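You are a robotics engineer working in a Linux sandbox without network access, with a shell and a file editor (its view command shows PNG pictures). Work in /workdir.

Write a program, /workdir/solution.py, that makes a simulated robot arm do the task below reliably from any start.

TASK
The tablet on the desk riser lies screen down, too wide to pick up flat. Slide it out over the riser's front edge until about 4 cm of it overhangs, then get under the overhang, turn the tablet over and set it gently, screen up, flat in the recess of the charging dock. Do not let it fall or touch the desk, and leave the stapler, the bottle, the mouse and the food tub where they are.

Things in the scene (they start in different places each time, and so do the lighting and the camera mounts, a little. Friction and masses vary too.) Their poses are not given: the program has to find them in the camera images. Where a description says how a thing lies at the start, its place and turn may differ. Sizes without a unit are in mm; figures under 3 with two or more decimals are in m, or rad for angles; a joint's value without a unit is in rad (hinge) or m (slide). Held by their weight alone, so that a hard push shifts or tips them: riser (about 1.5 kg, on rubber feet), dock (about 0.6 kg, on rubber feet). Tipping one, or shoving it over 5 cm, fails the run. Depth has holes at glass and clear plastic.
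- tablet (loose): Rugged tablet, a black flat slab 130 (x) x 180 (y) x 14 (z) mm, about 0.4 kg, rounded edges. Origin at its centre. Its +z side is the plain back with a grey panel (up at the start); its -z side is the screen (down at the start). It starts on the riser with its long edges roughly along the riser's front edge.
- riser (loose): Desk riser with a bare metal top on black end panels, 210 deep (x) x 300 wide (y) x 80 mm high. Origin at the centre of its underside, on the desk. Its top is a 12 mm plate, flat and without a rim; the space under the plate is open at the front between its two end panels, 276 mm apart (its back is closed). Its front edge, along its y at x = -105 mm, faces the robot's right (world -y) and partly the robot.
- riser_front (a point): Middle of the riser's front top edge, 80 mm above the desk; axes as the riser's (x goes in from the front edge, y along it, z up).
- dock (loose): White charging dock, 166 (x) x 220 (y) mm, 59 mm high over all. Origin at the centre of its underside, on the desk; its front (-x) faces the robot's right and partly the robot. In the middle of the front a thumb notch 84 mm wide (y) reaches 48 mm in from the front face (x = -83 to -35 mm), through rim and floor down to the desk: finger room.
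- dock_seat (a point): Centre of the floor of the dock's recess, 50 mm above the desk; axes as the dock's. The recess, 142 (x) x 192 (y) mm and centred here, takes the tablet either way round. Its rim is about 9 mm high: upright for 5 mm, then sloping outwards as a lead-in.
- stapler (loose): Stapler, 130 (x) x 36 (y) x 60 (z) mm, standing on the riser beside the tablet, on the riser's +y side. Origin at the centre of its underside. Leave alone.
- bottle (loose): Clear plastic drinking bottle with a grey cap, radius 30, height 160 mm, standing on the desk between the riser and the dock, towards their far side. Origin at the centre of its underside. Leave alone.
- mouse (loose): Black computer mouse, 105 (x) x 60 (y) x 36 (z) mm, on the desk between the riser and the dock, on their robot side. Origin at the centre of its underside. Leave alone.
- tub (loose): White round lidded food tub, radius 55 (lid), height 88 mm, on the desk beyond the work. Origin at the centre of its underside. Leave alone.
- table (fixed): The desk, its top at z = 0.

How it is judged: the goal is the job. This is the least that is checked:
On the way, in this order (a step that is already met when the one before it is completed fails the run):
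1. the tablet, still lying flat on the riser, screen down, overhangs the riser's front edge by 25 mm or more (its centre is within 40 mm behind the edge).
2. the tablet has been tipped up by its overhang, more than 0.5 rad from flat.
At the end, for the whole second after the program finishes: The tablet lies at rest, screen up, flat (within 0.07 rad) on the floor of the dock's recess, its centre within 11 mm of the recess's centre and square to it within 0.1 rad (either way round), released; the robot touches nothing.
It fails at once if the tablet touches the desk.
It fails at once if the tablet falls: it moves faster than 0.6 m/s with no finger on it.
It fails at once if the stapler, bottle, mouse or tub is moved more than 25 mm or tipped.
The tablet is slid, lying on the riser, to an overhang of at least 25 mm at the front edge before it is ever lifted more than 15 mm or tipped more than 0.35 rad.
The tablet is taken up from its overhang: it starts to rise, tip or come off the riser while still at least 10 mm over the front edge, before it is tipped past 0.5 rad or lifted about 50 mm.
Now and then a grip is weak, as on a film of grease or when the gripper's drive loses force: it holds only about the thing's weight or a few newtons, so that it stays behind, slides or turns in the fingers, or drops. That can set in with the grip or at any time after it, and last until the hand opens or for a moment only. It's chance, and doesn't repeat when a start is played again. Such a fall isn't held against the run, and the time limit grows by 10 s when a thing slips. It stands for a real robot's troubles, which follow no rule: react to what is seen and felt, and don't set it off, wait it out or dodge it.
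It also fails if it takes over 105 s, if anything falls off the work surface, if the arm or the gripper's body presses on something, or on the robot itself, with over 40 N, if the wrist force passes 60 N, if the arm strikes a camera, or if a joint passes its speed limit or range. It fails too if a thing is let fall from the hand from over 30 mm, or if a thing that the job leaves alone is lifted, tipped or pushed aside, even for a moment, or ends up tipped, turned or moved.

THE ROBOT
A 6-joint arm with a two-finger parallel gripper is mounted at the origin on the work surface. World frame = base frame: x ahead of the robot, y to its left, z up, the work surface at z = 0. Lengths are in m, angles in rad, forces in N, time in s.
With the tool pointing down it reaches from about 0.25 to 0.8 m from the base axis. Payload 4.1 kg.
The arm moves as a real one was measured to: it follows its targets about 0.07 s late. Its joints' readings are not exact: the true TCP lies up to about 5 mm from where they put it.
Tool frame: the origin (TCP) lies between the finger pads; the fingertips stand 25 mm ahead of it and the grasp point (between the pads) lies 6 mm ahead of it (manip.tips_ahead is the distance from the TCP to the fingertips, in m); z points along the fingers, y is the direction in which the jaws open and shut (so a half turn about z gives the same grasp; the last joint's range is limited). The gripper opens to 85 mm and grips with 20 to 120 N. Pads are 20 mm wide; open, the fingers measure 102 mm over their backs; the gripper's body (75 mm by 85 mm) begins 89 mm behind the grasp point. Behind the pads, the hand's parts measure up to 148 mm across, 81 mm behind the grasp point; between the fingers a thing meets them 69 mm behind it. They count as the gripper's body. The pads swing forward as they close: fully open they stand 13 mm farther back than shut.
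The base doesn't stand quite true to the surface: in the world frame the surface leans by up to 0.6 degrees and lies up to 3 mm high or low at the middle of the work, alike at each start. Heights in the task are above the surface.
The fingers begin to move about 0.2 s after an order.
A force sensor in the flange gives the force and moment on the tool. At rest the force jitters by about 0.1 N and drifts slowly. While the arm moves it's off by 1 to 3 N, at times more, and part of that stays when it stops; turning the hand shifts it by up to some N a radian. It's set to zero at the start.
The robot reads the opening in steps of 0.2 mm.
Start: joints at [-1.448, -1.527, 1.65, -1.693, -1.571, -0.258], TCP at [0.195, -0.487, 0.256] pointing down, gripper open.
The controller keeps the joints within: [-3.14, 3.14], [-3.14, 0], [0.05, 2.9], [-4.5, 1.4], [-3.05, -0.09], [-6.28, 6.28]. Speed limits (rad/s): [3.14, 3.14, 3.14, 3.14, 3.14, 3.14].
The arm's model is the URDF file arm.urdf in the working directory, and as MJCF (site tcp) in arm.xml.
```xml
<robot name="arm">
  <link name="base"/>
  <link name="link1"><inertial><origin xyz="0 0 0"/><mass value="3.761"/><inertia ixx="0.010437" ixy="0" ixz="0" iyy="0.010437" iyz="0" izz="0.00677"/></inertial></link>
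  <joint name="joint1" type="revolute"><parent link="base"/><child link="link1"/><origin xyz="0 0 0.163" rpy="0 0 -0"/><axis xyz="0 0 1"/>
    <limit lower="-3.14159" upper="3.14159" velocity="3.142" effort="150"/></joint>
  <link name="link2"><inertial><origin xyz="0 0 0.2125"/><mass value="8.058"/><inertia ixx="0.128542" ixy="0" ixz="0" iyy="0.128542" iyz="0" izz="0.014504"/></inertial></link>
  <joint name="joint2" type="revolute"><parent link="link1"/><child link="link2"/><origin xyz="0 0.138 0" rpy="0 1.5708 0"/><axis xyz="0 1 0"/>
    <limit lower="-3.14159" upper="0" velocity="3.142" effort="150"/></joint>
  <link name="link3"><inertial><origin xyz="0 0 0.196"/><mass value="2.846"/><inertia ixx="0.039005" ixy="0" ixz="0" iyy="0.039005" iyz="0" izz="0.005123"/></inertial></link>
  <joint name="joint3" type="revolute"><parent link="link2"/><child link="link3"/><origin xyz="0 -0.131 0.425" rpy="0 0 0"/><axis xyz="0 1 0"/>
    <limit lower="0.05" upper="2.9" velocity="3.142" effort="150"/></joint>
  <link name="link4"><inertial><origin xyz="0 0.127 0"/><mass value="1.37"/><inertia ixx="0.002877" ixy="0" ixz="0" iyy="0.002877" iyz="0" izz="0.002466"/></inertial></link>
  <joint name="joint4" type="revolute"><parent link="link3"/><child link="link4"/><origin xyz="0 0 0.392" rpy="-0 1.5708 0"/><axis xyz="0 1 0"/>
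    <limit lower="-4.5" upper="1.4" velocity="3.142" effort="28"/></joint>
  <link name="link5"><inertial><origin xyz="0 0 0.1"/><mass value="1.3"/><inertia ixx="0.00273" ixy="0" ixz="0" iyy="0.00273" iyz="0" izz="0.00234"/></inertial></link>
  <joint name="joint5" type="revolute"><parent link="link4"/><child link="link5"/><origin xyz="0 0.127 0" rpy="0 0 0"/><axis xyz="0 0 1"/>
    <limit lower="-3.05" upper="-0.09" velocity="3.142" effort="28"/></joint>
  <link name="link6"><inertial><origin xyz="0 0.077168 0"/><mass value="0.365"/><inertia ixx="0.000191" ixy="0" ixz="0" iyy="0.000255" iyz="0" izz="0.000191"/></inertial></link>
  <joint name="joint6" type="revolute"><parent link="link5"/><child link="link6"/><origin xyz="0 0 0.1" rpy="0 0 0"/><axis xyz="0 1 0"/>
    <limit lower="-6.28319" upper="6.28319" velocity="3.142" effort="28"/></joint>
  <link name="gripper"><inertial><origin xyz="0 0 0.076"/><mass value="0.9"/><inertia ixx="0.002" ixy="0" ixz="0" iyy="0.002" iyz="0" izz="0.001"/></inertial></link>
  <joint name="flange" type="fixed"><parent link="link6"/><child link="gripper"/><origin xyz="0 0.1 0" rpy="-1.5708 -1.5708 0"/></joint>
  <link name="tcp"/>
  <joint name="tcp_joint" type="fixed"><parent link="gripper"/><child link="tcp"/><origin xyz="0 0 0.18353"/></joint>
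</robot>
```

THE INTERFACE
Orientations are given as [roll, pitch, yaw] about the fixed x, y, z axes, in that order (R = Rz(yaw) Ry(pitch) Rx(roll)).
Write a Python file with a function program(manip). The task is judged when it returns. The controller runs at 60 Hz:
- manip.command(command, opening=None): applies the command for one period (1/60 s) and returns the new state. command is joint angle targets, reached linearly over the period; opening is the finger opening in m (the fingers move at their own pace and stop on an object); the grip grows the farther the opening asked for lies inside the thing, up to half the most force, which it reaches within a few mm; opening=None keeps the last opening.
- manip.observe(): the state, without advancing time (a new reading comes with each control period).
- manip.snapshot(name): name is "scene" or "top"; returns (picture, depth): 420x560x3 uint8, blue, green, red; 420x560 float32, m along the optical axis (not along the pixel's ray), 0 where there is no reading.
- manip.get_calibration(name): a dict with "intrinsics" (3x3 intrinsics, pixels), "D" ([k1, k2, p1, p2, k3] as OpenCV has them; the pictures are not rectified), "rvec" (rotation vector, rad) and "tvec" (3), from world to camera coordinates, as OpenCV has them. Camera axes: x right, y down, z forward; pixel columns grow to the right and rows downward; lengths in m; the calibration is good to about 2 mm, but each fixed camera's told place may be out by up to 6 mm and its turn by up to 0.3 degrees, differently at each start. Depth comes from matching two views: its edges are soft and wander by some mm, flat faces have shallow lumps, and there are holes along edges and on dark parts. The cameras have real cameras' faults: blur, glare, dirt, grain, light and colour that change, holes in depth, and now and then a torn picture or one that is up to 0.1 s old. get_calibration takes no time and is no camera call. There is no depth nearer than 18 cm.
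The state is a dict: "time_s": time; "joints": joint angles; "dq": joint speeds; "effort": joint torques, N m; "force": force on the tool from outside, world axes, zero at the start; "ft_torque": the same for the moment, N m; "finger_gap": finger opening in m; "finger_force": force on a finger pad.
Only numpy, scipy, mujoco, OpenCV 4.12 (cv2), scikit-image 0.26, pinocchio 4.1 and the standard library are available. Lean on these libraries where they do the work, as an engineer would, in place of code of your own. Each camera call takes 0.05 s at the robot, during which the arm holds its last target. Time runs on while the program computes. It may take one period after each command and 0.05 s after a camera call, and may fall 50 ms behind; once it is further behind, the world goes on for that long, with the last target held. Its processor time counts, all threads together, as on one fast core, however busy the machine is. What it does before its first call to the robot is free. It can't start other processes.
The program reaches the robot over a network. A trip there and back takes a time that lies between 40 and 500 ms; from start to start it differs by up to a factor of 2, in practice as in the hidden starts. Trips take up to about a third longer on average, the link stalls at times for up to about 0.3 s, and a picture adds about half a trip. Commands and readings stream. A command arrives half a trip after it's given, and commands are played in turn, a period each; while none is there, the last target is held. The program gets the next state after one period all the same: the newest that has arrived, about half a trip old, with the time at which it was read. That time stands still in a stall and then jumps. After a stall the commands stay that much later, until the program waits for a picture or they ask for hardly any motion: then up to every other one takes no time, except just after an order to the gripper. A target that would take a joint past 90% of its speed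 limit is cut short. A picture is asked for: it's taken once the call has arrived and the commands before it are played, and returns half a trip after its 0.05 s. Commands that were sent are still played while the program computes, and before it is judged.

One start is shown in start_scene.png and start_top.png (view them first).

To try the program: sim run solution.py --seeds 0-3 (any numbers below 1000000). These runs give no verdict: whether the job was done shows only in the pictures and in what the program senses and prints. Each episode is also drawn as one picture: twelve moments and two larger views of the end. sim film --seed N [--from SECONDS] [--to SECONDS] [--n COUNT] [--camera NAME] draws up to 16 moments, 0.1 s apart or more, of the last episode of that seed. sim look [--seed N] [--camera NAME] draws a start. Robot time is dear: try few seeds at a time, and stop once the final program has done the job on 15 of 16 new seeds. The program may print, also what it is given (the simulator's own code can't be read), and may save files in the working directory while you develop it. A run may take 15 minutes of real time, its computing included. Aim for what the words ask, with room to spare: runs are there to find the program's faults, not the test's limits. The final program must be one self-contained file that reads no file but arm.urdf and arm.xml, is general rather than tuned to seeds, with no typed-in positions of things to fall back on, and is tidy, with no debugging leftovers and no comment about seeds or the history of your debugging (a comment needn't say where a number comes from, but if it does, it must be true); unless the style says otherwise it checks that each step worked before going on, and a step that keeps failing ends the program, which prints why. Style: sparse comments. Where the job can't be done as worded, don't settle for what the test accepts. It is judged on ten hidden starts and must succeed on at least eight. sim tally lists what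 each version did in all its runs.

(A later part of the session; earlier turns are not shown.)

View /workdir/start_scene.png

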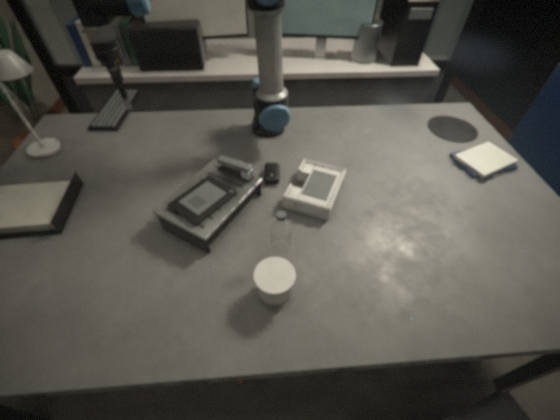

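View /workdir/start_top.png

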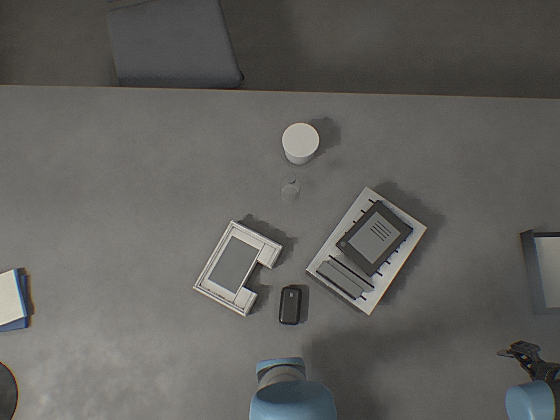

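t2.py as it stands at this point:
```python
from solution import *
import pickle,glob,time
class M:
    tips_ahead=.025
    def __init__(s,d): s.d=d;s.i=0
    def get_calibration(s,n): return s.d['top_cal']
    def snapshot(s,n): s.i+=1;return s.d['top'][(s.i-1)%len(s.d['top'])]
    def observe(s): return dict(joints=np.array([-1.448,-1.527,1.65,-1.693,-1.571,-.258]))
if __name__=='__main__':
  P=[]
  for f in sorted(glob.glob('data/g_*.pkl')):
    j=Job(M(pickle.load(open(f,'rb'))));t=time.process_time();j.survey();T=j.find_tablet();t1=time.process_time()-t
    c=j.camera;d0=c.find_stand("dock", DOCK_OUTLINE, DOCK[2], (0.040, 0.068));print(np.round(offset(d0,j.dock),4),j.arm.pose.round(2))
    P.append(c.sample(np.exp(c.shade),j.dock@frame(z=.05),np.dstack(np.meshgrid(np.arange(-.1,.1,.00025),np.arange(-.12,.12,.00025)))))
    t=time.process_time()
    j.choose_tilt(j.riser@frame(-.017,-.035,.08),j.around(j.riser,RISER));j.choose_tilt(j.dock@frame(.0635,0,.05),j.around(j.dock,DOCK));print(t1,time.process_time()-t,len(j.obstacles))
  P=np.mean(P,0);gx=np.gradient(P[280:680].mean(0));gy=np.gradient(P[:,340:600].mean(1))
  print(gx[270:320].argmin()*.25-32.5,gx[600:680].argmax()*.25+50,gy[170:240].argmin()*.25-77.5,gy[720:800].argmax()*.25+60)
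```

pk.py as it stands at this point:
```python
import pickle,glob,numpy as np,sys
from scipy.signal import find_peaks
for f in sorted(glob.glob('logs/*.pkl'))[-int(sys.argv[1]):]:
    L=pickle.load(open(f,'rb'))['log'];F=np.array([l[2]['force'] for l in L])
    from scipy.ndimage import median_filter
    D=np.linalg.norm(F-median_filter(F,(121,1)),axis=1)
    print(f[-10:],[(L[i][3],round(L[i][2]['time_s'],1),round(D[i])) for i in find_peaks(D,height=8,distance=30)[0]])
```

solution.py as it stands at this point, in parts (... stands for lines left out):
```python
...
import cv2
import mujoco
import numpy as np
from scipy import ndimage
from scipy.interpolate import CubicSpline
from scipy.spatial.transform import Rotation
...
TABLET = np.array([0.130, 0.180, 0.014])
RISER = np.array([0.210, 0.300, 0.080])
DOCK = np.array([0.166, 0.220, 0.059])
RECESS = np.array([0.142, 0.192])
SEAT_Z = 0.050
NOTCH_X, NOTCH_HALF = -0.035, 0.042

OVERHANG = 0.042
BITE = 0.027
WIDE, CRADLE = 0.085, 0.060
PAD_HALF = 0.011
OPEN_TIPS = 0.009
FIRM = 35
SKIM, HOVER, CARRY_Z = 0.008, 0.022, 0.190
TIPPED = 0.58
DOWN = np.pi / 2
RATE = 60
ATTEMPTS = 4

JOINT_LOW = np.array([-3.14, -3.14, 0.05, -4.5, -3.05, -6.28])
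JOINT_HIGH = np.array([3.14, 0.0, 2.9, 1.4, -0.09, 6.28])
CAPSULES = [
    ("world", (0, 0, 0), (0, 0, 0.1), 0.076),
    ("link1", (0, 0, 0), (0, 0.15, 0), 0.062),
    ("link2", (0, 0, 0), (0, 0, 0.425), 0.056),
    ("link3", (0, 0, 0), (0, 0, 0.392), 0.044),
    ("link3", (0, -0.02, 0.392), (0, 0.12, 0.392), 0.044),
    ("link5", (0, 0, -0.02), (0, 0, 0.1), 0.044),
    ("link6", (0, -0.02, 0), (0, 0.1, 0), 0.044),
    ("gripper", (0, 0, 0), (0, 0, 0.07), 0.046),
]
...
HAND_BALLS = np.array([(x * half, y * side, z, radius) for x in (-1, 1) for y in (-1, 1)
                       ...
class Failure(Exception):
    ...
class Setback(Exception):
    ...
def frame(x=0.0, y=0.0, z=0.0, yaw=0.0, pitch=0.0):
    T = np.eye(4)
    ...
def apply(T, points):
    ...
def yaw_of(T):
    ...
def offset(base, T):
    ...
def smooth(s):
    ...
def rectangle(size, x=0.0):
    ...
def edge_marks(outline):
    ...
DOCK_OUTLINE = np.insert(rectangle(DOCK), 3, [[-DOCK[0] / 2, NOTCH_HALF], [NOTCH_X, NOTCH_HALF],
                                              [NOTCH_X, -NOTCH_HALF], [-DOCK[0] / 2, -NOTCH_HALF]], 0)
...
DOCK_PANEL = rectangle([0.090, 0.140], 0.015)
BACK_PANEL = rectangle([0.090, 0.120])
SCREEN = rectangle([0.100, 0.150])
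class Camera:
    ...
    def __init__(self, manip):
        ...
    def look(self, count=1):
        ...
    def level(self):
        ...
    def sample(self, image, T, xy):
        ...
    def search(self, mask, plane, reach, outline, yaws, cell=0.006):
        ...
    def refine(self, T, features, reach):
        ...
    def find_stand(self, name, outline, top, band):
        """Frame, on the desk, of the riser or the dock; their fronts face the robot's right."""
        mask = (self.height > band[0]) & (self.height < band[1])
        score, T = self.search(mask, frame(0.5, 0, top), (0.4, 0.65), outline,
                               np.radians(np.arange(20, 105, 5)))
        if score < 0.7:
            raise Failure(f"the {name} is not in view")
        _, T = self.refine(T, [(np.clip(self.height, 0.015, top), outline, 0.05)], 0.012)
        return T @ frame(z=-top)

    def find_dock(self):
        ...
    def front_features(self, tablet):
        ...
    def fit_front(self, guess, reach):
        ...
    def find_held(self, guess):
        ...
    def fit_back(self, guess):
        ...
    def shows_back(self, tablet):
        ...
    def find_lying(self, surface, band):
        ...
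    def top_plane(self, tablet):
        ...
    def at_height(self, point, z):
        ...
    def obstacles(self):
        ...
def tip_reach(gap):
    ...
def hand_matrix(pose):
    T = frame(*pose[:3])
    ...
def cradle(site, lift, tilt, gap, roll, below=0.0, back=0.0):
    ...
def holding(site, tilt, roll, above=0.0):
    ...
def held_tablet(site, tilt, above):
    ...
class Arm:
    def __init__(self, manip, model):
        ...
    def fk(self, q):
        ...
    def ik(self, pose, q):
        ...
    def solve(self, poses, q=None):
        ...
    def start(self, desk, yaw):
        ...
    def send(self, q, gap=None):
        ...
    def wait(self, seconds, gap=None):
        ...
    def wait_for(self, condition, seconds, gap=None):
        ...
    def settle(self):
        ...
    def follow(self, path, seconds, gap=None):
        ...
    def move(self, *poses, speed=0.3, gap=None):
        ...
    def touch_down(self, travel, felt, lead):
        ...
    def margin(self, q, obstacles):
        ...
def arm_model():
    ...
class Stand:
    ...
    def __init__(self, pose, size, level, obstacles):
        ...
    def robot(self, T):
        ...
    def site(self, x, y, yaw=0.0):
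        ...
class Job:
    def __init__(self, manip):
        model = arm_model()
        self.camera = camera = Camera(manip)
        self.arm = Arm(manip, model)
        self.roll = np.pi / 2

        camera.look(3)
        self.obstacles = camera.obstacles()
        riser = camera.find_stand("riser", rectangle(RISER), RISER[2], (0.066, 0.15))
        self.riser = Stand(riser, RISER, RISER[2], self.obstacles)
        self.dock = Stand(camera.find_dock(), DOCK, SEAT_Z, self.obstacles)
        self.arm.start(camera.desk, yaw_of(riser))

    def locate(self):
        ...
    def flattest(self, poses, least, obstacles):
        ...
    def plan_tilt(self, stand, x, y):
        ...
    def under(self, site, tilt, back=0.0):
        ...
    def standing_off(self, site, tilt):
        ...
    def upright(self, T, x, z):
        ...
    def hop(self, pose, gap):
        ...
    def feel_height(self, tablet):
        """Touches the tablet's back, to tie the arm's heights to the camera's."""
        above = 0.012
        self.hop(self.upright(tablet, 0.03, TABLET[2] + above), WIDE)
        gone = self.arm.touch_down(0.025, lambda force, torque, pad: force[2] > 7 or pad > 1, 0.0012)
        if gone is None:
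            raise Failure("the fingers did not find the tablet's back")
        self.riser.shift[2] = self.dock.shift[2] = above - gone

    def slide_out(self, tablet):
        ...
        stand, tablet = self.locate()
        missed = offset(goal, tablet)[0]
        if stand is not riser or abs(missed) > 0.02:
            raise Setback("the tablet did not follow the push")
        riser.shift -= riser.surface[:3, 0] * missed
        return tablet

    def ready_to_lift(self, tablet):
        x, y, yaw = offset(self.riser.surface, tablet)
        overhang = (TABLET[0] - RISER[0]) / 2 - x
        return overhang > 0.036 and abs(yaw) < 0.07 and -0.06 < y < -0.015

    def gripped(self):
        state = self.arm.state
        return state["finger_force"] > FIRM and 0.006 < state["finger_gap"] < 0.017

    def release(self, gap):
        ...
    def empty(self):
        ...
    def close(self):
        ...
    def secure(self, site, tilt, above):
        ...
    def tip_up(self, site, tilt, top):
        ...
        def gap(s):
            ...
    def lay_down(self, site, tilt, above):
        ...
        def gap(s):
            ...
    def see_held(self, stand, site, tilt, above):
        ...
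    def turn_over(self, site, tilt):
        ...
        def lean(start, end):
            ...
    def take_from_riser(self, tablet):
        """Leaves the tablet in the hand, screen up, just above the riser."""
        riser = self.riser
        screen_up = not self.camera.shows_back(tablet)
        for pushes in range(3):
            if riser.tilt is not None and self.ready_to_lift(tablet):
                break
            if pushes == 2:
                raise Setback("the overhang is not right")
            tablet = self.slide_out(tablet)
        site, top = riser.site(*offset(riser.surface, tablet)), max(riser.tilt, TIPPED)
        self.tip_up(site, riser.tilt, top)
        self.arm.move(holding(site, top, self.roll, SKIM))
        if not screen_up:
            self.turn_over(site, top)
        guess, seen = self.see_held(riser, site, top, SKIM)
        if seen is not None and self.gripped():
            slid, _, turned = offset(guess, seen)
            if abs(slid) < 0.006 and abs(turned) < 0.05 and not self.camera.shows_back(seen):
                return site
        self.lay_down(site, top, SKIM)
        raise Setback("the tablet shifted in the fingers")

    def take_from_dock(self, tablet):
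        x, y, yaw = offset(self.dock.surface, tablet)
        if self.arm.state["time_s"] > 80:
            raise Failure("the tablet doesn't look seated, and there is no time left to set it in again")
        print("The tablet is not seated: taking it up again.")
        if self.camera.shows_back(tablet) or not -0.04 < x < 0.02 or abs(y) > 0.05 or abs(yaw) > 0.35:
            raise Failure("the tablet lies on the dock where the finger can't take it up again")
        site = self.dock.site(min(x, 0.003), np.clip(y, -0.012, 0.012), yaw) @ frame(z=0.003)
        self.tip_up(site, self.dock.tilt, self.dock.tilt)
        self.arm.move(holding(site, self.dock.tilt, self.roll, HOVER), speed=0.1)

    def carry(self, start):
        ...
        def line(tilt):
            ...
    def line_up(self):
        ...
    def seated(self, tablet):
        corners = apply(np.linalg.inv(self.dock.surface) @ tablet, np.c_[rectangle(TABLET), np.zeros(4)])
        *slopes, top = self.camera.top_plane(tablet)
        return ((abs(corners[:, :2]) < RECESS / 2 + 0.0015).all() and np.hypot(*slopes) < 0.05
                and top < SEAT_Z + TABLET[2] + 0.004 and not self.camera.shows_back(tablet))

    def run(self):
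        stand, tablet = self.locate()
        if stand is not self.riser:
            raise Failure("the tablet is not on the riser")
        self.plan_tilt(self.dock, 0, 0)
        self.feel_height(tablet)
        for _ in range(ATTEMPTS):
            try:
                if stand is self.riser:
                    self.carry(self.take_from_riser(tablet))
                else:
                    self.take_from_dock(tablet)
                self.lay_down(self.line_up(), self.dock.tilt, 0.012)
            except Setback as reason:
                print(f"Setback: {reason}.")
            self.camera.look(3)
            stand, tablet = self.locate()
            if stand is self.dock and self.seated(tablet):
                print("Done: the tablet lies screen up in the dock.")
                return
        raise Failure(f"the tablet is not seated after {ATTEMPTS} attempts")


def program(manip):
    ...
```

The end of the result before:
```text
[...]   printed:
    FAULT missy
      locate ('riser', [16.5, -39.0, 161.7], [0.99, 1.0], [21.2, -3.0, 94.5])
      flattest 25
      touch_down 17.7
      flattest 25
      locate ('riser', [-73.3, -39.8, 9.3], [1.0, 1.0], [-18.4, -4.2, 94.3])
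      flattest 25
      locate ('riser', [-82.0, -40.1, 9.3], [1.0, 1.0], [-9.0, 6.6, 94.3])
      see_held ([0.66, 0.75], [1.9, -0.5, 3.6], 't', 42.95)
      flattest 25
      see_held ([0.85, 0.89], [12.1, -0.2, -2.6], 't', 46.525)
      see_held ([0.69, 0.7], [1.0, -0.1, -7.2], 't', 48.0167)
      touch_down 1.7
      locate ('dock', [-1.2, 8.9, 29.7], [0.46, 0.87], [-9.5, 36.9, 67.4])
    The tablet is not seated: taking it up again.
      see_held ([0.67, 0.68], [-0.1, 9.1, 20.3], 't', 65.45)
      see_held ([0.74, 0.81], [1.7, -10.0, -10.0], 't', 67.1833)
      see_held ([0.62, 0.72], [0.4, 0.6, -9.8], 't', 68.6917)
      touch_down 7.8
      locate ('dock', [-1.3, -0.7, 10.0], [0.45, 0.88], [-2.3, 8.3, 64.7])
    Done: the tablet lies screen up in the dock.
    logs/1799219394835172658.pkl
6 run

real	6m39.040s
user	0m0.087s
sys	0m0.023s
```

```bash
cd /workdir; cat > t8.py <<'E'
from t2 import *
for f in sorted(glob.glob('logs/*.pkl')):
    d=pickle.load(open(f,'rb'));j=Job(M(dict(top_cal=d['cal'],top=[(s[2][0],s[2][1].astype('f4')) for s in d['shots'][:3]])))
    L=[l for l in d['log'] if l[3]=='feel_height'];T=j.arm.fk(L[-1][0]);D=j.camera.desk
    print(T[:2,3].round(2),'touch desk z',round((T[2,3]-.009-.094)*1000,1),'cam there',round(apply(D,[*T[:2,3],0])[2]*1000,1),'cam mid',round(apply(D,[.5,0,0])[2]*1000,1),'dur',L[-1][2]['time_s']-L[0][2]['time_s'])
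E
python3 t8.py; python3 pk.py 6
```

```text
[ 0.6  -0.37] touch desk z -2.5 cam there -3.1 cam mid -4.3 dur 4.3167
[0.55 0.27] touch desk z -2.6 cam there 0.1 cam mid 0.2 dur 7.491600000000001
[ 0.67 -0.19] touch desk z -3.0 cam there -7.7 cam mid -7.2 dur 4.1583
[ 0.54 -0.25] touch desk z -2.1 cam there -9.2 cam mid -8.6 dur 2.5333000000000006
[ 0.62 -0.2 ] touch desk z -2.5 cam there 6.7 cam mid 6.4 dur 8.225
[0.62 0.28] touch desk z -3.2 cam there 2.5 cam mid 1.9 dur 8.875
343098.pkl [('hop', 8.4, 9)]
218379.pkl [('hop', 13.2, 12)]
806328.pkl [('hop', 9.2, 12), ('carry', 42.0, 13)]
026820.pkl [('hop', 6.5, 16)]
575741.pkl [('hop', 12.7, 12), ('carry', 34.4, 13)]
172658.pkl [('slide_out', 15.0, 12)]
```

```bash
cd /workdir; python3 - <<'E'
s=open('solution.py').read()
def rep(a,b):
    global s
    assert s.count(a)==1,(s.count(a),a);s=s.replace(a,b)
rep("        self.arm.start(camera.desk, yaw_of(riser))\n","""        # The desk is known to lie closer to z = 0 than the camera's calibration can tell.
        self.arm.start(frame(z=-apply(camera.desk, WORK_MIDDLE)[2]) @ camera.desk, yaw_of(riser))
""")
rep("OVERHANG = 0.042\n","WORK_MIDDLE = (0.5, 0.0, 0.0)\nOVERHANG = 0.042\n")
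rep("frame(0.5, 0, top)","frame(*WORK_MIDDLE[:2], top)")
rep("above = 0.012\n","above = 0.009\n");rep("touch_down(0.025,","touch_down(2.5 * above,")
rep("self.arm.move(holding(site, self.dock.tilt, self.roll, HOVER), speed=0.1)\n\n    def carry","self.arm.move(*(holding(s, self.dock.tilt, self.roll, HOVER) for s in (site, self.dock.site(0, 0))), speed=0.1)\n\n    def carry")
rep("TABLET[2] + 0.004 and","TABLET[2] + 0.0028 and")
rep('''                print("Done: the tablet lies screen up in the dock.")
''','''                x, y, yaw = offset(stand.surface, tablet)
                print(f"Done: the tablet lies screen up in the dock, {1000 * np.hypot(x, y):.1f} mm "
                      f"and {abs(yaw):.3f} rad from true.")
''')
rep('''        site, top = riser.site(*offset''','''        print(f"The tablet overhangs by {1000 * self.overhang(tablet):.0f} mm.")
        site, top = riser.site(*offset''')
rep('''    def ready_to_lift(self, tablet):
        x, y, yaw = offset(self.riser.surface, tablet)
        overhang = (TABLET[0] - RISER[0]) / 2 - x
        return overhang > 0.036 and''','''    def overhang(self, tablet):
        return (TABLET[0] - RISER[0]) / 2 - offset(self.riser.surface, tablet)[0]

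    def ready_to_lift(self, tablet):
        _, y, yaw = offset(self.riser.surface, tablet)
        return self.overhang(tablet) > 0.036 and''')
a=s.index("WORK_MIDDLE = ");b=s.index("JOINT_LOW =")
s=s[:a]+'''WORK_MIDDLE = (0.5, 0.0, 0.0)

OVERHANG = 0.042
BITE = 0.027  # from the fingertips to the tablet's near edge
WIDE, CRADLE = 0.085, 0.060  # jaw openings
PAD_HALF = 0.011
OPEN_TIPS = 0.009  # from the TCP to where the open fingertips touch
FIRM = 35  # pad force of a sound grip
SKIM, HOVER = 0.008, 0.022  # the held tablet's far edge above the riser and the dock's floor
CARRY_Z = 0.190
TIPPED, DOWN = 0.58, np.pi / 2
RATE = 60
ATTEMPTS = 4

'''+s[b:]
open('solution.py','w').write(s)
E
awk 'length>115{print FILENAME": "FNR}' solution.py; cat solution.py
```

```text
solution.py: 711
"""Slides a tablet over the riser's edge, tips it up, turns it over and lays it in the dock.

A hand pose is [x, y, z, yaw, tilt, roll] in the desk frame: tilt is the angle of the fingers
below the horizontal, and at roll 0 the jaws open sideways. A site is a frame on the surface
that bears the tablet, at the middle of the tablet's far edge, x pointing away from the hand.
"""
import cv2
import mujoco
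import numpy as np
from scipy import ndimage
from scipy.interpolate import CubicSpline
from scipy.spatial.transform import Rotation

cv2.setNumThreads(1)

TABLET = np.array([0.130, 0.180, 0.014])
RISER = np.array([0.210, 0.300, 0.080])
DOCK = np.array([0.166, 0.220, 0.059])
RECESS = np.array([0.142, 0.192])
SEAT_Z = 0.050
NOTCH_X, NOTCH_HALF = -0.035, 0.042

WORK_MIDDLE = (0.5, 0.0, 0.0)

OVERHANG = 0.042
BITE = 0.027  # from the fingertips to the tablet's near edge
WIDE, CRADLE = 0.085, 0.060  # jaw openings
PAD_HALF = 0.011
OPEN_TIPS = 0.009  # from the TCP to where the open fingertips touch
FIRM = 35  # pad force of a sound grip
SKIM, HOVER = 0.008, 0.022  # the held tablet's far edge above the riser and the dock's floor
CARRY_Z = 0.190
TIPPED, DOWN = 0.58, np.pi / 2
RATE = 60
ATTEMPTS = 4

JOINT_LOW = np.array([-3.14, -3.14, 0.05, -4.5, -3.05, -6.28])
JOINT_HIGH = np.array([3.14, 0.0, 2.9, 1.4, -0.09, 6.28])
CAPSULES = [
    ("world", (0, 0, 0), (0, 0, 0.1), 0.076),
    ("link1", (0, 0, 0), (0, 0.15, 0), 0.062),
    ("link2", (0, 0, 0), (0, 0, 0.425), 0.056),
    ("link3", (0, 0, 0), (0, 0, 0.392), 0.044),
    ("link3", (0, -0.02, 0.392), (0, 0.12, 0.392), 0.044),
    ("link5", (0, 0, -0.02), (0, 0, 0.1), 0.044),
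    ("link6", (0, -0.02, 0), (0, 0.1, 0), 0.044),
    ("gripper", (0, 0, 0), (0, 0, 0.07), 0.046),
]
# The fingers and their linkage, as balls (x, y, z, radius) in the tool frame.
HAND_BALLS = np.array([(x * half, y * side, z, radius) for x in (-1, 1) for y in (-1, 1)
                       for half, side, z, radius in (
                           (0.005, 0.033, 0.013, 0.007), (0.005, 0.037, -0.015, 0.009),
                           (0.005, 0.049, -0.032, 0.011), (0.005, 0.056, -0.052, 0.011),
                           (0.009, 0.063, -0.075, 0.011), (0.025, 0.030, -0.095, 0.013))])


class Failure(Exception):
    """The job can't go on."""


class Setback(Exception):
    """A step failed and the hand is empty, so the job can go on from a fresh look."""


def frame(x=0.0, y=0.0, z=0.0, yaw=0.0, pitch=0.0):
    T = np.eye(4)
    T[:3, :3] = Rotation.from_euler("ZY", [yaw, pitch]).as_matrix()
    T[:3, 3] = x, y, z
    return T


def apply(T, points):
    return np.asarray(points) @ T[:3, :3].T + T[:3, 3]


def yaw_of(T):
    return np.arctan2(T[1, 0], T[0, 0])


def offset(base, T):
    """x, y and yaw of T in the frame base."""
    relative = np.linalg.inv(base) @ T
    return relative[0, 3], relative[1, 3], yaw_of(relative)


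def smooth(s):
    s = np.clip(s, 0, 1)
    return s ** 3 * (10 - 15 * s + 6 * s ** 2)


def rectangle(size, x=0.0):
    return np.array([[1, -1], [1, 1], [-1, 1], [-1, -1]]) * size[:2] / 2 + [x, 0]


def edge_marks(outline):
    """Points along an anticlockwise outline, and the outward normals there."""
    marks = []
    for a, b in zip(outline, np.roll(outline, -1, 0)):
        length = np.linalg.norm(b - a)
        way = (b - a) / length
        marks += [(a + s * way, (way[1], -way[0])) for s in np.arange(0.008, length - 0.007, 0.004)]
    return np.array(marks).transpose(1, 0, 2)


DOCK_OUTLINE = np.insert(rectangle(DOCK), 3, [[-DOCK[0] / 2, NOTCH_HALF], [NOTCH_X, NOTCH_HALF],
                                              [NOTCH_X, -NOTCH_HALF], [-DOCK[0] / 2, -NOTCH_HALF]], 0)
# Markings, as measured in the top camera's pictures.
DOCK_PANEL = rectangle([0.090, 0.140], 0.015)
BACK_PANEL = rectangle([0.090, 0.120])
SCREEN = rectangle([0.100, 0.150])


class Camera:
    """The top camera. It reports in the desk frame, which is fitted to its first view."""

    def __init__(self, manip):
        self.manip = manip
        cal = manip.get_calibration("top")
        self.K = np.array(cal["intrinsics"], float)
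        self.undistort, _ = cv2.initUndistortRectifyMap(
            self.K, np.array(cal["D"], float), None, self.K, (560, 420), cv2.CV_32FC2)
        self.pose = np.eye(4)
        self.pose[:3, :3] = Rotation.from_rotvec(cal["rvec"]).as_matrix()
        self.pose[:3, 3] = cal["tvec"]
        u, v = np.meshgrid(np.arange(560), np.arange(420))
        self.rays = np.dstack([u, v, np.ones_like(u)]) @ np.linalg.inv(self.K).T
        self.desk = None

    def look(self, count=1):
        shots = [self.manip.snapshot("top") for _ in range(count)]
        grey = np.median([cv2.cvtColor(p, cv2.COLOR_BGR2GRAY) for p, _ in shots], 0).astype("f4")
        self.shade = np.log(cv2.remap(grey, self.undistort, None, cv2.INTER_LINEAR) + 10)
        depths = np.array([d for _, d in shots])
        seen = (depths > 0).sum(0)
        depth = np.where(seen > 0, depths.sum(0) / np.maximum(seen, 1), np.nan)
        depth = cv2.remap(depth, self.undistort, None, cv2.INTER_NEAREST, borderValue=np.nan)
        self.cloud = apply(np.linalg.inv(self.pose), self.rays * depth[..., None])
        if self.desk is None:
            self.level()
        self.height = self.cloud[..., 2].astype("f4")

    def level(self):
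        p = self.cloud[::3, ::3].reshape(-1, 3)
        p = p[(p[:, 0] > 0.15) & (p[:, 0] < 0.85) & (abs(p[:, 1]) < 0.6) & (abs(p[:, 2]) < 0.03)]
        A, plane = np.c_[p[:, :2], np.ones(len(p))], np.array([0, 0, np.median(p[:, 2])])
        for band in (0.015, 0.008, 0.005):
            near = abs(A @ plane - p[:, 2]) < band
            plane = np.linalg.lstsq(A[near], p[near, 2], rcond=None)[0]
        self.desk = frame(z=plane[2])
        self.desk[:3, :3] = Rotation.from_rotvec([plane[1], -plane[0], 0]).as_matrix()
        self.pose = self.pose @ self.desk
        self.cloud = apply(np.linalg.inv(self.desk), self.cloud)

    def sample(self, image, T, xy):
        """Image values at a 2-D array of points xy in the plane z = 0 of the frame T."""
        uv = cv2.perspectiveTransform(xy.astype("f4"), self.K @ (self.pose @ T)[:3, [0, 1, 3]])
        return cv2.remap(image, uv, None, cv2.INTER_LINEAR, borderMode=cv2.BORDER_REPLICATE)

    def search(self, mask, plane, reach, outline, yaws, cell=0.006):
        """Score and frame of the best match of an outline to a mask, near the plane's origin."""
        xs, ys = (np.arange(-r, r, cell) for r in reach)
        view = self.sample(mask.astype("f4"), plane, np.dstack(np.meshgrid(xs, ys)))
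        half = int(np.linalg.norm(outline, axis=1).max() / cell) + 4
        best = (-np.inf, None)
        for yaw in yaws:
            inside = np.zeros((2 * half + 1,) * 2, "u1")
            corners = outline @ frame(yaw=yaw)[:2, :2].T / cell + half
            cv2.fillPoly(inside, [np.round(corners * 16).astype("i4")], 1, shift=4)
            ring = cv2.dilate(inside, np.ones((7, 7))) - inside
            kernel = (inside / inside.sum() - ring / ring.sum()).astype("f4")
            match = cv2.filter2D(view, -1, kernel, borderType=cv2.BORDER_CONSTANT)
            _, score, _, (i, j) = cv2.minMaxLoc(match)
            if score > best[0]:
                best = (score, plane @ frame(xs[i], ys[j], yaw=yaw))
        return best

    def refine(self, T, features, reach):
        """Score and frame after moving T in its plane to where the features meet edges.

        A feature is an image, an outline and how much higher the image is inside than outside.
        """
        marks = [edge_marks(outline) for _, outline, _ in features]
        points, normals = np.hstack(marks)
        lever = points[:, 0] * normals[:, 1] - points[:, 1] * normals[:, 0]
        rows, step = np.arange(len(points)), 0.00025
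        for r, count in ((reach, max(9, int(reach / 0.001))), (0.002, 7), (0.0007, 7)):
            across = np.arange(-2.5 * r - 0.004, 2.5 * r + 0.004, step)
            profile = np.vstack([self.sample(image, T, p[:, None] + across[:, None] * n[:, None]) / contrast
                                 for (image, _, contrast), (p, n) in zip(features, marks)])
            drop = -ndimage.gaussian_filter1d(profile, 0.0012 / step, axis=1, order=1) * 0.005 / step
            drop = ndimage.uniform_filter1d(np.nan_to_num(drop), 3, axis=0)
            grid = np.linspace(-r, r, count)
            moves = np.stack(np.meshgrid(grid, grid, grid / abs(lever).max()), -1).reshape(-1, 3)
            index = np.rint((moves @ np.c_[normals, lever].T - across[0]) / step).astype(int)
            votes = np.tanh(drop) if r == reach else np.arcsinh(drop)
            best = votes[rows, index].sum(1).argmax()
            T = T @ frame(*moves[best, :2], yaw=moves[best, 2])
        return np.tanh(drop[rows, index[best]]).mean(), T

    def find_stand(self, name, outline, top, band):
        """Frame, on the desk, of the riser or the dock; their fronts face the robot's right."""
        mask = (self.height > band[0]) & (self.height < band[1])
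        score, T = self.search(mask, frame(*WORK_MIDDLE[:2], top), (0.4, 0.65), outline,
                               np.radians(np.arange(20, 105, 5)))
        if score < 0.7:
            raise Failure(f"the {name} is not in view")
        _, T = self.refine(T, [(np.clip(self.height, 0.015, top), outline, 0.05)], 0.012)
        return T @ frame(z=-top)

    def find_dock(self):
        dock = self.find_stand("dock", DOCK_OUTLINE, DOCK[2], (0.040, 0.068))
        score, seat = self.refine(dock @ frame(z=SEAT_Z), [(self.shade, DOCK_PANEL, -0.2)], 0.005)
        return seat @ frame(z=-SEAT_Z) if score > 0.3 else dock

    def front_features(self, tablet):
        """The silhouette and the screen as they appear in the tablet's middle plane."""
        eye = np.linalg.inv(self.pose @ tablet)[:3, 3]
        slant = TABLET[2] * eye[:2] / eye[2]
        return [(self.shade, rectangle(TABLET[:2] + 0.6 * abs(slant)), -0.3),
                (self.shade, SCREEN - slant / 2, 0.12)]

    def fit_front(self, guess, reach):
        return self.refine(guess, self.front_features(guess), reach)[1]

    def find_held(self, guess):
        """Frame of the centre of the tablet in the hand, or None if it isn't near the guess."""
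        above = apply(np.linalg.inv(guess), self.cloud)[..., 2].astype("f4")
        above = np.nan_to_num(np.clip(above, -0.018, 0.004), nan=-0.008)
        features = self.front_features(guess)
        score, T = self.refine(guess, features + [(above, features[0][1], 0.006)], 0.028)
        return self.fit_front(T, 0.003) if score > 0.42 else None

    def fit_back(self, guess):
        """Frame of the tablet's centre by the panel on its back, or None if that isn't up."""
        score, T = self.refine(guess @ frame(z=TABLET[2] / 2), [(self.shade, BACK_PANEL, 0.2)], 0.008)
        return T @ frame(z=-TABLET[2] / 2) if score > 0.65 else None

    def shows_back(self, tablet):
        return self.fit_back(tablet) is not None

    def find_lying(self, surface, band):
        """Frame of the tablet's centre if its top lies within band above the surface, else None."""
        rise = self.height - surface[2, 3]
        score, T = self.search((rise > band[0]) & (rise < band[1]), surface @ frame(z=TABLET[2]),
                               (0.2, 0.22), rectangle(TABLET), np.radians(np.arange(-90, 90, 4)), 0.004)
        if score < 0.45:
            return None
        T = T @ frame(z=-TABLET[2] / 2)
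        back = self.fit_back(T)
        return self.fit_front(T, 0.007) if back is None else back

    def top_plane(self, tablet):
        """Slopes and middle height of what is seen within the tablet's outline."""
        xy = np.dstack(np.meshgrid(np.linspace(-0.05, 0.05, 25), np.linspace(-0.075, 0.075, 37)))
        hand = ndimage.binary_dilation(self.height > tablet[2, 3] + 0.03, iterations=4)
        z = self.sample(np.where(hand, np.float32("nan"), self.height), tablet @ frame(z=TABLET[2] / 2), xy)
        seen = np.isfinite(z)
        return np.linalg.lstsq(np.c_[xy[seen], np.ones(seen.sum())], z[seen], rcond=None)[0]

    def at_height(self, point, z):
        """The point on the same line of sight that lies at height z."""
        eye = np.linalg.inv(self.pose)[:3, 3]
        return eye + (point - eye) * (z - eye[2]) / (point[2] - eye[2])

    def obstacles(self):
        """Top points of what stands on the desk, without the robot."""
        robot = ndimage.binary_dilation(self.height > 0.19, iterations=5)
        standing = ndimage.binary_opening(self.height > 0.02, iterations=1) & ~robot
        p = self.cloud[standing]
        p = p[(np.hypot(p[:, 0], p[:, 1]) > 0.2) & (p[:, 0] > 0) & (p[:, 0] < 0.9) & (abs(p[:, 1]) < 0.9)]
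        # Of the clear bottle only the cap has depth, so its body is added around that.
        cap = p[p[:, 2] > 0.152]
        p = np.vstack([p] + [cap + [0.02 * np.cos(a), 0.02 * np.sin(a), -0.01] for a in np.arange(0, 6.28, 0.8)])
        p = p[np.argsort(-p[:, 2])]
        return p[np.unique(np.round(p[:, :2] / 0.008), axis=0, return_index=True)[1]]


def tip_reach(gap):
    """Distance from the TCP to the fingertips, which swing back as the jaws open."""
    return 0.025 - 0.013 * (gap / WIDE) ** 2.6


def hand_matrix(pose):
    T = frame(*pose[:3])
    T[:3, :3] = Rotation.from_euler("ZYZ", [pose[3], np.pi / 2 + pose[4], pose[5]]).as_matrix()
    return T


def cradle(site, lift, tilt, gap, roll, below=0.0, back=0.0):
    """Hand pose whose lower pad bears the near edge of a tablet tipped up by lift on the site."""
    edge = TABLET[0] * np.array([-np.cos(lift), 0, np.sin(lift)])
    tcp = edge + apply(frame(pitch=tilt), [BITE - tip_reach(gap) - back, 0, gap / 2 - below])
    return np.r_[apply(site, tcp), yaw_of(site), tilt, roll]


def holding(site, tilt, roll, above=0.0):
    return cradle(site @ frame(z=above), tilt, tilt, TABLET[2], roll)


def held_tablet(site, tilt, above):
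    return site @ frame(z=above, pitch=tilt) @ frame(-TABLET[0] / 2, 0, TABLET[2] / 2)


class Arm:
    def __init__(self, manip, model):
        self.manip, self.model, self.data = manip, model, mujoco.MjData(model)
        self.state = manip.observe()
        self.q = np.array(self.state["joints"])
        self.desk = np.eye(4)
        self.pose = None
        self.least_grip = 0.0

    def fk(self, q):
        self.data.qpos[:] = q
        mujoco.mj_kinematics(self.model, self.data)
        T = np.eye(4)
        T[:3, :3], T[:3, 3] = self.data.site_xmat[0].reshape(3, 3), self.data.site_xpos[0]
        return T

    def ik(self, pose, q):
        goal, J = self.desk @ hand_matrix(pose), np.zeros((6, 6))
        for _ in range(40):
            T = self.fk(q)
            error = np.r_[goal[:3, 3] - T[:3, 3], cv2.Rodrigues(goal[:3, :3] @ T[:3, :3].T)[0].ravel()]
            if abs(error).max() < 1e-5:
                return q
            mujoco.mj_comPos(self.model, self.data)
            mujoco.mj_jacSite(self.model, self.data, J[:3], J[3:], 0)
< truncated lines 330-463 >
...       """Where the arm has to go to reach a frame that the camera saw."""
        return frame(*self.shift) @ T

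    def site(self, x, y, yaw=0.0):
        """The arm's site for a tablet whose centre is at x, y on the surface."""
        return self.robot(self.surface @ frame(x, y, yaw=yaw) @ frame(TABLET[0] / 2))


class Job:
    def __init__(self, manip):
        model = arm_model()
        self.camera = camera = Camera(manip)
        self.arm = Arm(manip, model)
        self.roll = np.pi / 2

        camera.look(3)
        self.obstacles = camera.obstacles()
        riser = camera.find_stand("riser", rectangle(RISER), RISER[2], (0.066, 0.15))
        self.riser = Stand(riser, RISER, RISER[2], self.obstacles)
        self.dock = Stand(camera.find_dock(), DOCK, SEAT_Z, self.obstacles)
        # The desk is known to lie closer to z = 0 than the camera's calibration can tell.
        self.arm.start(frame(z=-apply(camera.desk, WORK_MIDDLE)[2]) @ camera.desk, yaw_of(riser))

    def locate(self):
        """The stand that the tablet lies on, and the tablet's frame, from the latest look."""
        for _ in range(3):
            tablet = self.camera.find_lying(self.riser.surface, (0.007, 0.025))
            if tablet is not None and np.hypot(*self.camera.top_plane(tablet)[:2]) < 0.08:
                return self.riser, tablet
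            tablet = self.camera.find_lying(self.dock.surface, (0.011, 0.030))
            if tablet is not None:
                return self.dock, tablet
            self.camera.look(2)
        raise Failure("the tablet lies neither flat on the riser nor on the dock")

    def flattest(self, poses, least, obstacles):
        """The least hand tilt for which all of poses(tilt) have room."""
        arm, margins = self.arm, {}
        steep = poses(DOWN)[0]
        q = arm.solve(np.linspace(arm.pose, steep, 6))[-1]
        for tilt in np.arange(least, 1.0, 0.07)[::-1]:
            try:
                joints = arm.solve(poses(tilt), q)
            except Failure:
                break
            q = joints[0]
            margins[tilt] = min(arm.margin(j, obstacles) for j in joints)
        enough = min(0.012, max(margins.values(), default=0) - 0.002)
        if enough < 0:
            raise Failure("there is no room for the hand")
        return min(tilt for tilt, margin in margins.items() if margin >= enough)

    def plan_tilt(self, stand, x, y):
        site = stand.site(x, y)
        stand.tilt = self.flattest(
            lambda tilt: [holding(site, tilt, self.roll), self.under(site, tilt),
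                          self.under(site, tilt, 0.045), self.standing_off(site, tilt)],
            0.44, stand.neighbours)

    def under(self, site, tilt, back=0.0):
        return cradle(site, 0, tilt, CRADLE, self.roll, 0.008, back)

    def standing_off(self, site, tilt):
        return self.under(site @ frame(z=0.03), tilt, 0.07)

    def upright(self, T, x, z):
        """Open hand pointing down, its fingertips at x in the frame T and z above the riser."""
        p = apply(self.riser.robot(T), [x, 0, 0])
        p[2] = RISER[2] + self.riser.shift[2] + z + OPEN_TIPS
        return np.r_[p, yaw_of(T), DOWN, 0]

    def hop(self, pose, gap):
        """Takes the empty hand to the pose, over everything on the desk if it is far."""
        ends = np.array([self.arm.pose, pose])
        ends[:, 2] = np.maximum(ends[:, 2], 0.24)
        far = np.linalg.norm(ends[1, :2] - ends[0, :2]) > 0.06
        self.arm.move(*(ends if far else []), pose, speed=0.35, gap=gap)

    def feel_height(self, tablet):
        """Touches the tablet's back, to tie the arm's heights to the camera's."""
        above = 0.009
        self.hop(self.upright(tablet, 0.03, TABLET[2] + above), WIDE)
        gone = self.arm.touch_down(2.5 * above, lambda force, torque, pad: force[2] > 7 or pad > 1, 0.0012)
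        if gone is None:
            raise Failure("the fingers did not find the tablet's back")
        self.riser.shift[2] = self.dock.shift[2] = above - gone

    def slide_out(self, tablet):
        """Pushes the back edge with both fingers, which also squares the tablet."""
        arm, riser = self.arm, self.riser
        _, y, yaw = offset(riser.surface, tablet)
        if abs(yaw) > 0.6:
            raise Failure("the tablet lies across the riser")
        behind, low, high = TABLET[0] / 2 + PAD_HALF, 0.004, 0.035
        x, y = (TABLET[0] - RISER[0]) / 2 - OVERHANG, np.clip(y, -0.042, -0.034)
        goal = riser.surface @ frame(x, y)
        self.hop(self.upright(tablet, 0.03, high), WIDE)
        for start in behind + np.array([0.024, 0.019, 0.014]):
            if arm.margin(arm.ik(self.upright(tablet, start, low), arm.q), riser.neighbours) > 0.012:
                break
        arm.move(self.upright(tablet, start, high), self.upright(tablet, start, low), speed=0.2)
        arm.move(self.upright(goal, behind, low), speed=0.05)
        arm.move(self.upright(goal, behind + 0.008, low), self.upright(goal, behind + 0.008, 0.09), speed=0.25)
        self.plan_tilt(riser, x, y)
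        arm.move(self.standing_off(riser.site(x, y), riser.tilt), gap=CRADLE)
        self.camera.look(2)
        stand, tablet = self.locate()
        missed = offset(goal, tablet)[0]
        if stand is not riser or abs(missed) > 0.02:
            raise Setback("the tablet did not follow the push")
        riser.shift -= riser.surface[:3, 0] * missed
        return tablet

    def overhang(self, tablet):
        return (TABLET[0] - RISER[0]) / 2 - offset(self.riser.surface, tablet)[0]

    def ready_to_lift(self, tablet):
        _, y, yaw = offset(self.riser.surface, tablet)
        return self.overhang(tablet) > 0.036 and abs(yaw) < 0.07 and -0.06 < y < -0.015

    def gripped(self):
        state = self.arm.state
        return state["finger_force"] > FIRM and 0.006 < state["finger_gap"] < 0.017

    def release(self, gap):
        if not self.arm.wait_for(lambda s: s["finger_gap"] > gap - 0.003 and s["finger_force"] < 10, 2.0, gap):
            raise Failure("the fingers do not open")

    def empty(self):
        return self.arm.state["finger_gap"] < 0.004

    def close(self):
        arm = self.arm
        arm.send(arm.q, 0.0)
        arm.wait_for(lambda state: self.gripped() or self.empty(), 1.8)
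        arm.wait(0.15)
        arm.least_grip = arm.state["finger_force"]
        return self.gripped()

    def secure(self, site, tilt, above):
        """If the grip has faltered, rests the tablet's far edge on the site and grips anew."""
        arm = self.arm
        if self.gripped() and arm.least_grip > FIRM:
            return
        for gap in (0.021, 0.03, None):
            if self.empty():
                arm.move(arm.pose + [0, 0, 0.05, 0, 0, 0], self.standing_off(site @ frame(z=0.06), tilt))
                raise Setback("the tablet is not in the fingers")
            if gap is None:
                raise Failure("the fingers keep failing to hold the tablet")
            print("The grip faltered: gripping anew.")
            if above > SKIM:
                arm.move(holding(site, tilt, self.roll, SKIM), speed=0.05)
            self.release(gap)
            arm.move(holding(site, tilt, self.roll, 0.002), speed=0.05)
            if self.close():
                arm.move(holding(site, tilt, self.roll, above), speed=0.1)
                return

    def tip_up(self, site, tilt, top):
        """Lifts the near edge with the lower finger until the tablet lies along it, then grips."""
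        arm = self.arm
        self.hop(self.standing_off(site, tilt), CRADLE)
        arm.move(self.under(site, tilt, 0.045))
        arm.move(self.under(site, tilt), speed=0.08)
        arm.move(cradle(site, 0, tilt, CRADLE, self.roll), speed=0.05)

        def gap(s):
            return CRADLE + smooth(s) * (0.021 - CRADLE)

        arm.follow(lambda s: cradle(site, smooth(s) * top, tilt + smooth(s) * (top - tilt), gap(s), self.roll),
                   2.0, gap)
        arm.move(holding(site, top, self.roll, 0.003))
        self.close()
        self.secure(site, top, 0.003)

    def lay_down(self, site, tilt, above):
        """Lands the far edge on the site, then lowers the near edge on the lower finger."""
        arm, loose = self.arm, TABLET[2] + 0.005
        arm.move(holding(site, tilt, self.roll, above), speed=0.05)
        gone = arm.touch_down(above + 0.006, lambda force, torque, pad: np.linalg.norm(torque) > 0.3, 0.0018)
        if gone is not None:
            site = site @ frame(z=min(above - gone, 0.005) - 0.002)
        self.release(loose)

        def gap(s):
            return loose + smooth(s) * (CRADLE - loose)

        arm.follow(lambda s: cradle(site, (1 - smooth(s)) * tilt, tilt, gap(s), self.roll), 2.5, gap)
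        arm.move(self.under(site, tilt), speed=0.03)
        arm.move(self.under(site, tilt, 0.045), speed=0.1)
        arm.move(self.standing_off(site, tilt))

    def see_held(self, stand, site, tilt, above):
        """Where the held tablet should be and where it is seen, or None for the latter."""
        guess = frame(*-stand.shift) @ held_tablet(site, tilt, above)
        self.arm.wait(0.2)
        for _ in range(3):
            self.camera.look()
            seen = self.camera.find_held(guess)
            if seen is not None:
                break
        return guess, seen

    def turn_over(self, site, tilt):
        """Stands the tablet on end just above the riser, spins it half a turn and leans it back."""
        def lean(start, end):
            self.arm.follow(lambda s: holding(site, start + smooth(s) * (end - start), self.roll, SKIM), 1.6)
            self.secure(site, end, SKIM)

        lean(tilt, DOWN)
        self.roll = -self.roll
        self.arm.move(holding(site, DOWN, self.roll, SKIM))
        self.secure(site, DOWN, SKIM)
        lean(DOWN, tilt)

    def take_from_riser(self, tablet):
        """Leaves the tablet in the hand, screen up, just above the riser."""
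        riser = self.riser
        screen_up = not self.camera.shows_back(tablet)
        for pushes in range(3):
            if riser.tilt is not None and self.ready_to_lift(tablet):
                break
            if pushes == 2:
                raise Setback("the overhang is not right")
            tablet = self.slide_out(tablet)
        print(f"The tablet overhangs by {1000 * self.overhang(tablet):.0f} mm.")
        site, top = riser.site(*offset(riser.surface, tablet)), max(riser.tilt, TIPPED)
        self.tip_up(site, riser.tilt, top)
        self.arm.move(holding(site, top, self.roll, SKIM))
        if not screen_up:
            self.turn_over(site, top)
        guess, seen = self.see_held(riser, site, top, SKIM)
        if seen is not None and self.gripped():
            slid, _, turned = offset(guess, seen)
            if abs(slid) < 0.006 and abs(turned) < 0.05 and not self.camera.shows_back(seen):
                return site
        self.lay_down(site, top, SKIM)
        raise Setback("the tablet shifted in the fingers")

    def take_from_dock(self, tablet):
        x, y, yaw = offset(self.dock.surface, tablet)
        if self.arm.state["time_s"] > 80:
            raise Failure("the tablet doesn't look seated, and there is no time left to set it in again")
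        print("The tablet is not seated: taking it up again.")
        if self.camera.shows_back(tablet) or not -0.04 < x < 0.02 or abs(y) > 0.05 or abs(yaw) > 0.35:
            raise Failure("the tablet lies on the dock where the finger can't take it up again")
        site = self.dock.site(min(x, 0.003), np.clip(y, -0.012, 0.012), yaw) @ frame(z=0.003)
        self.tip_up(site, self.dock.tilt, self.dock.tilt)
        self.arm.move(*(holding(s, self.dock.tilt, self.roll, HOVER) for s in (site, self.dock.site(0, 0))), speed=0.1)

    def carry(self, start):
        end = self.dock.site(0, 0)

        def line(tilt):
            return np.linspace(holding(start, tilt, self.roll, CARRY_Z - RISER[2]),
                               holding(end, tilt, self.roll, CARRY_Z - SEAT_Z), 6)

        tilt = self.flattest(line, max(self.riser.tilt, self.dock.tilt), self.obstacles)
        self.arm.move(*line(tilt)[[0, -1]], holding(end, self.dock.tilt, self.roll, HOVER), speed=0.35)

    def line_up(self):
        """Steers the held tablet's far edge over its place in the recess and returns that site."""
        dock = self.dock
        site, seat = dock.site(0, 0), dock.surface @ frame(TABLET[0] / 2)
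        for look in range(5):
            if not self.gripped():
                self.secure(site, dock.tilt, HOVER)
            guess, seen = self.see_held(dock, site, dock.tilt, HOVER)
            if not self.gripped():
                continue
            if seen is None:
                raise Failure("the tablet can't be made out above the dock")
            middle = [TABLET[0] / 2, 0, 0]
            aim = apply(guess, middle)
            error = self.camera.at_height(apply(seen, middle), aim[2]) - aim
            turn = offset(seat, seen @ frame(yaw=np.pi / 2))[2] - np.pi / 2
            dock.shift -= error
            site = dock.robot(seat) @ frame(yaw=offset(seat, site)[2] - turn)
            self.arm.move(holding(site, dock.tilt, self.roll, HOVER), speed=0.1)
            if look > 0 and np.linalg.norm(error) < 0.003 and abs(turn) < 0.025:
                return site
        raise Failure("the tablet can't be lined up with the recess")

    def seated(self, tablet):
        corners = apply(np.linalg.inv(self.dock.surface) @ tablet, np.c_[rectangle(TABLET), np.zeros(4)])
        *slopes, top = self.camera.top_plane(tablet)
        return ((abs(corners[:, :2]) < RECESS / 2 + 0.0015).all() and np.hypot(*slopes) < 0.05
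                and top < SEAT_Z + TABLET[2] + 0.0028 and not self.camera.shows_back(tablet))

    def run(self):
        stand, tablet = self.locate()
        if stand is not self.riser:
            raise Failure("the tablet is not on the riser")
        self.plan_tilt(self.dock, 0, 0)
        self.feel_height(tablet)
        for _ in range(ATTEMPTS):
            try:
                if stand is self.riser:
                    self.carry(self.take_from_riser(tablet))
                else:
                    self.take_from_dock(tablet)
                self.lay_down(self.line_up(), self.dock.tilt, 0.012)
            except Setback as reason:
                print(f"Setback: {reason}.")
            self.camera.look(3)
            stand, tablet = self.locate()
            if stand is self.dock and self.seated(tablet):
                x, y, yaw = offset(stand.surface, tablet)
                print(f"Done: the tablet lies screen up in the dock, {1000 * np.hypot(x, y):.1f} mm "
                      f"and {abs(yaw):.3f} rad from true.")
                return
        raise Failure(f"the tablet is not seated after {ATTEMPTS} attempts")


def program(manip):
    try:
        Job(manip).run()
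    except Failure as reason:
        print(f"Stopped: {reason}.")
```

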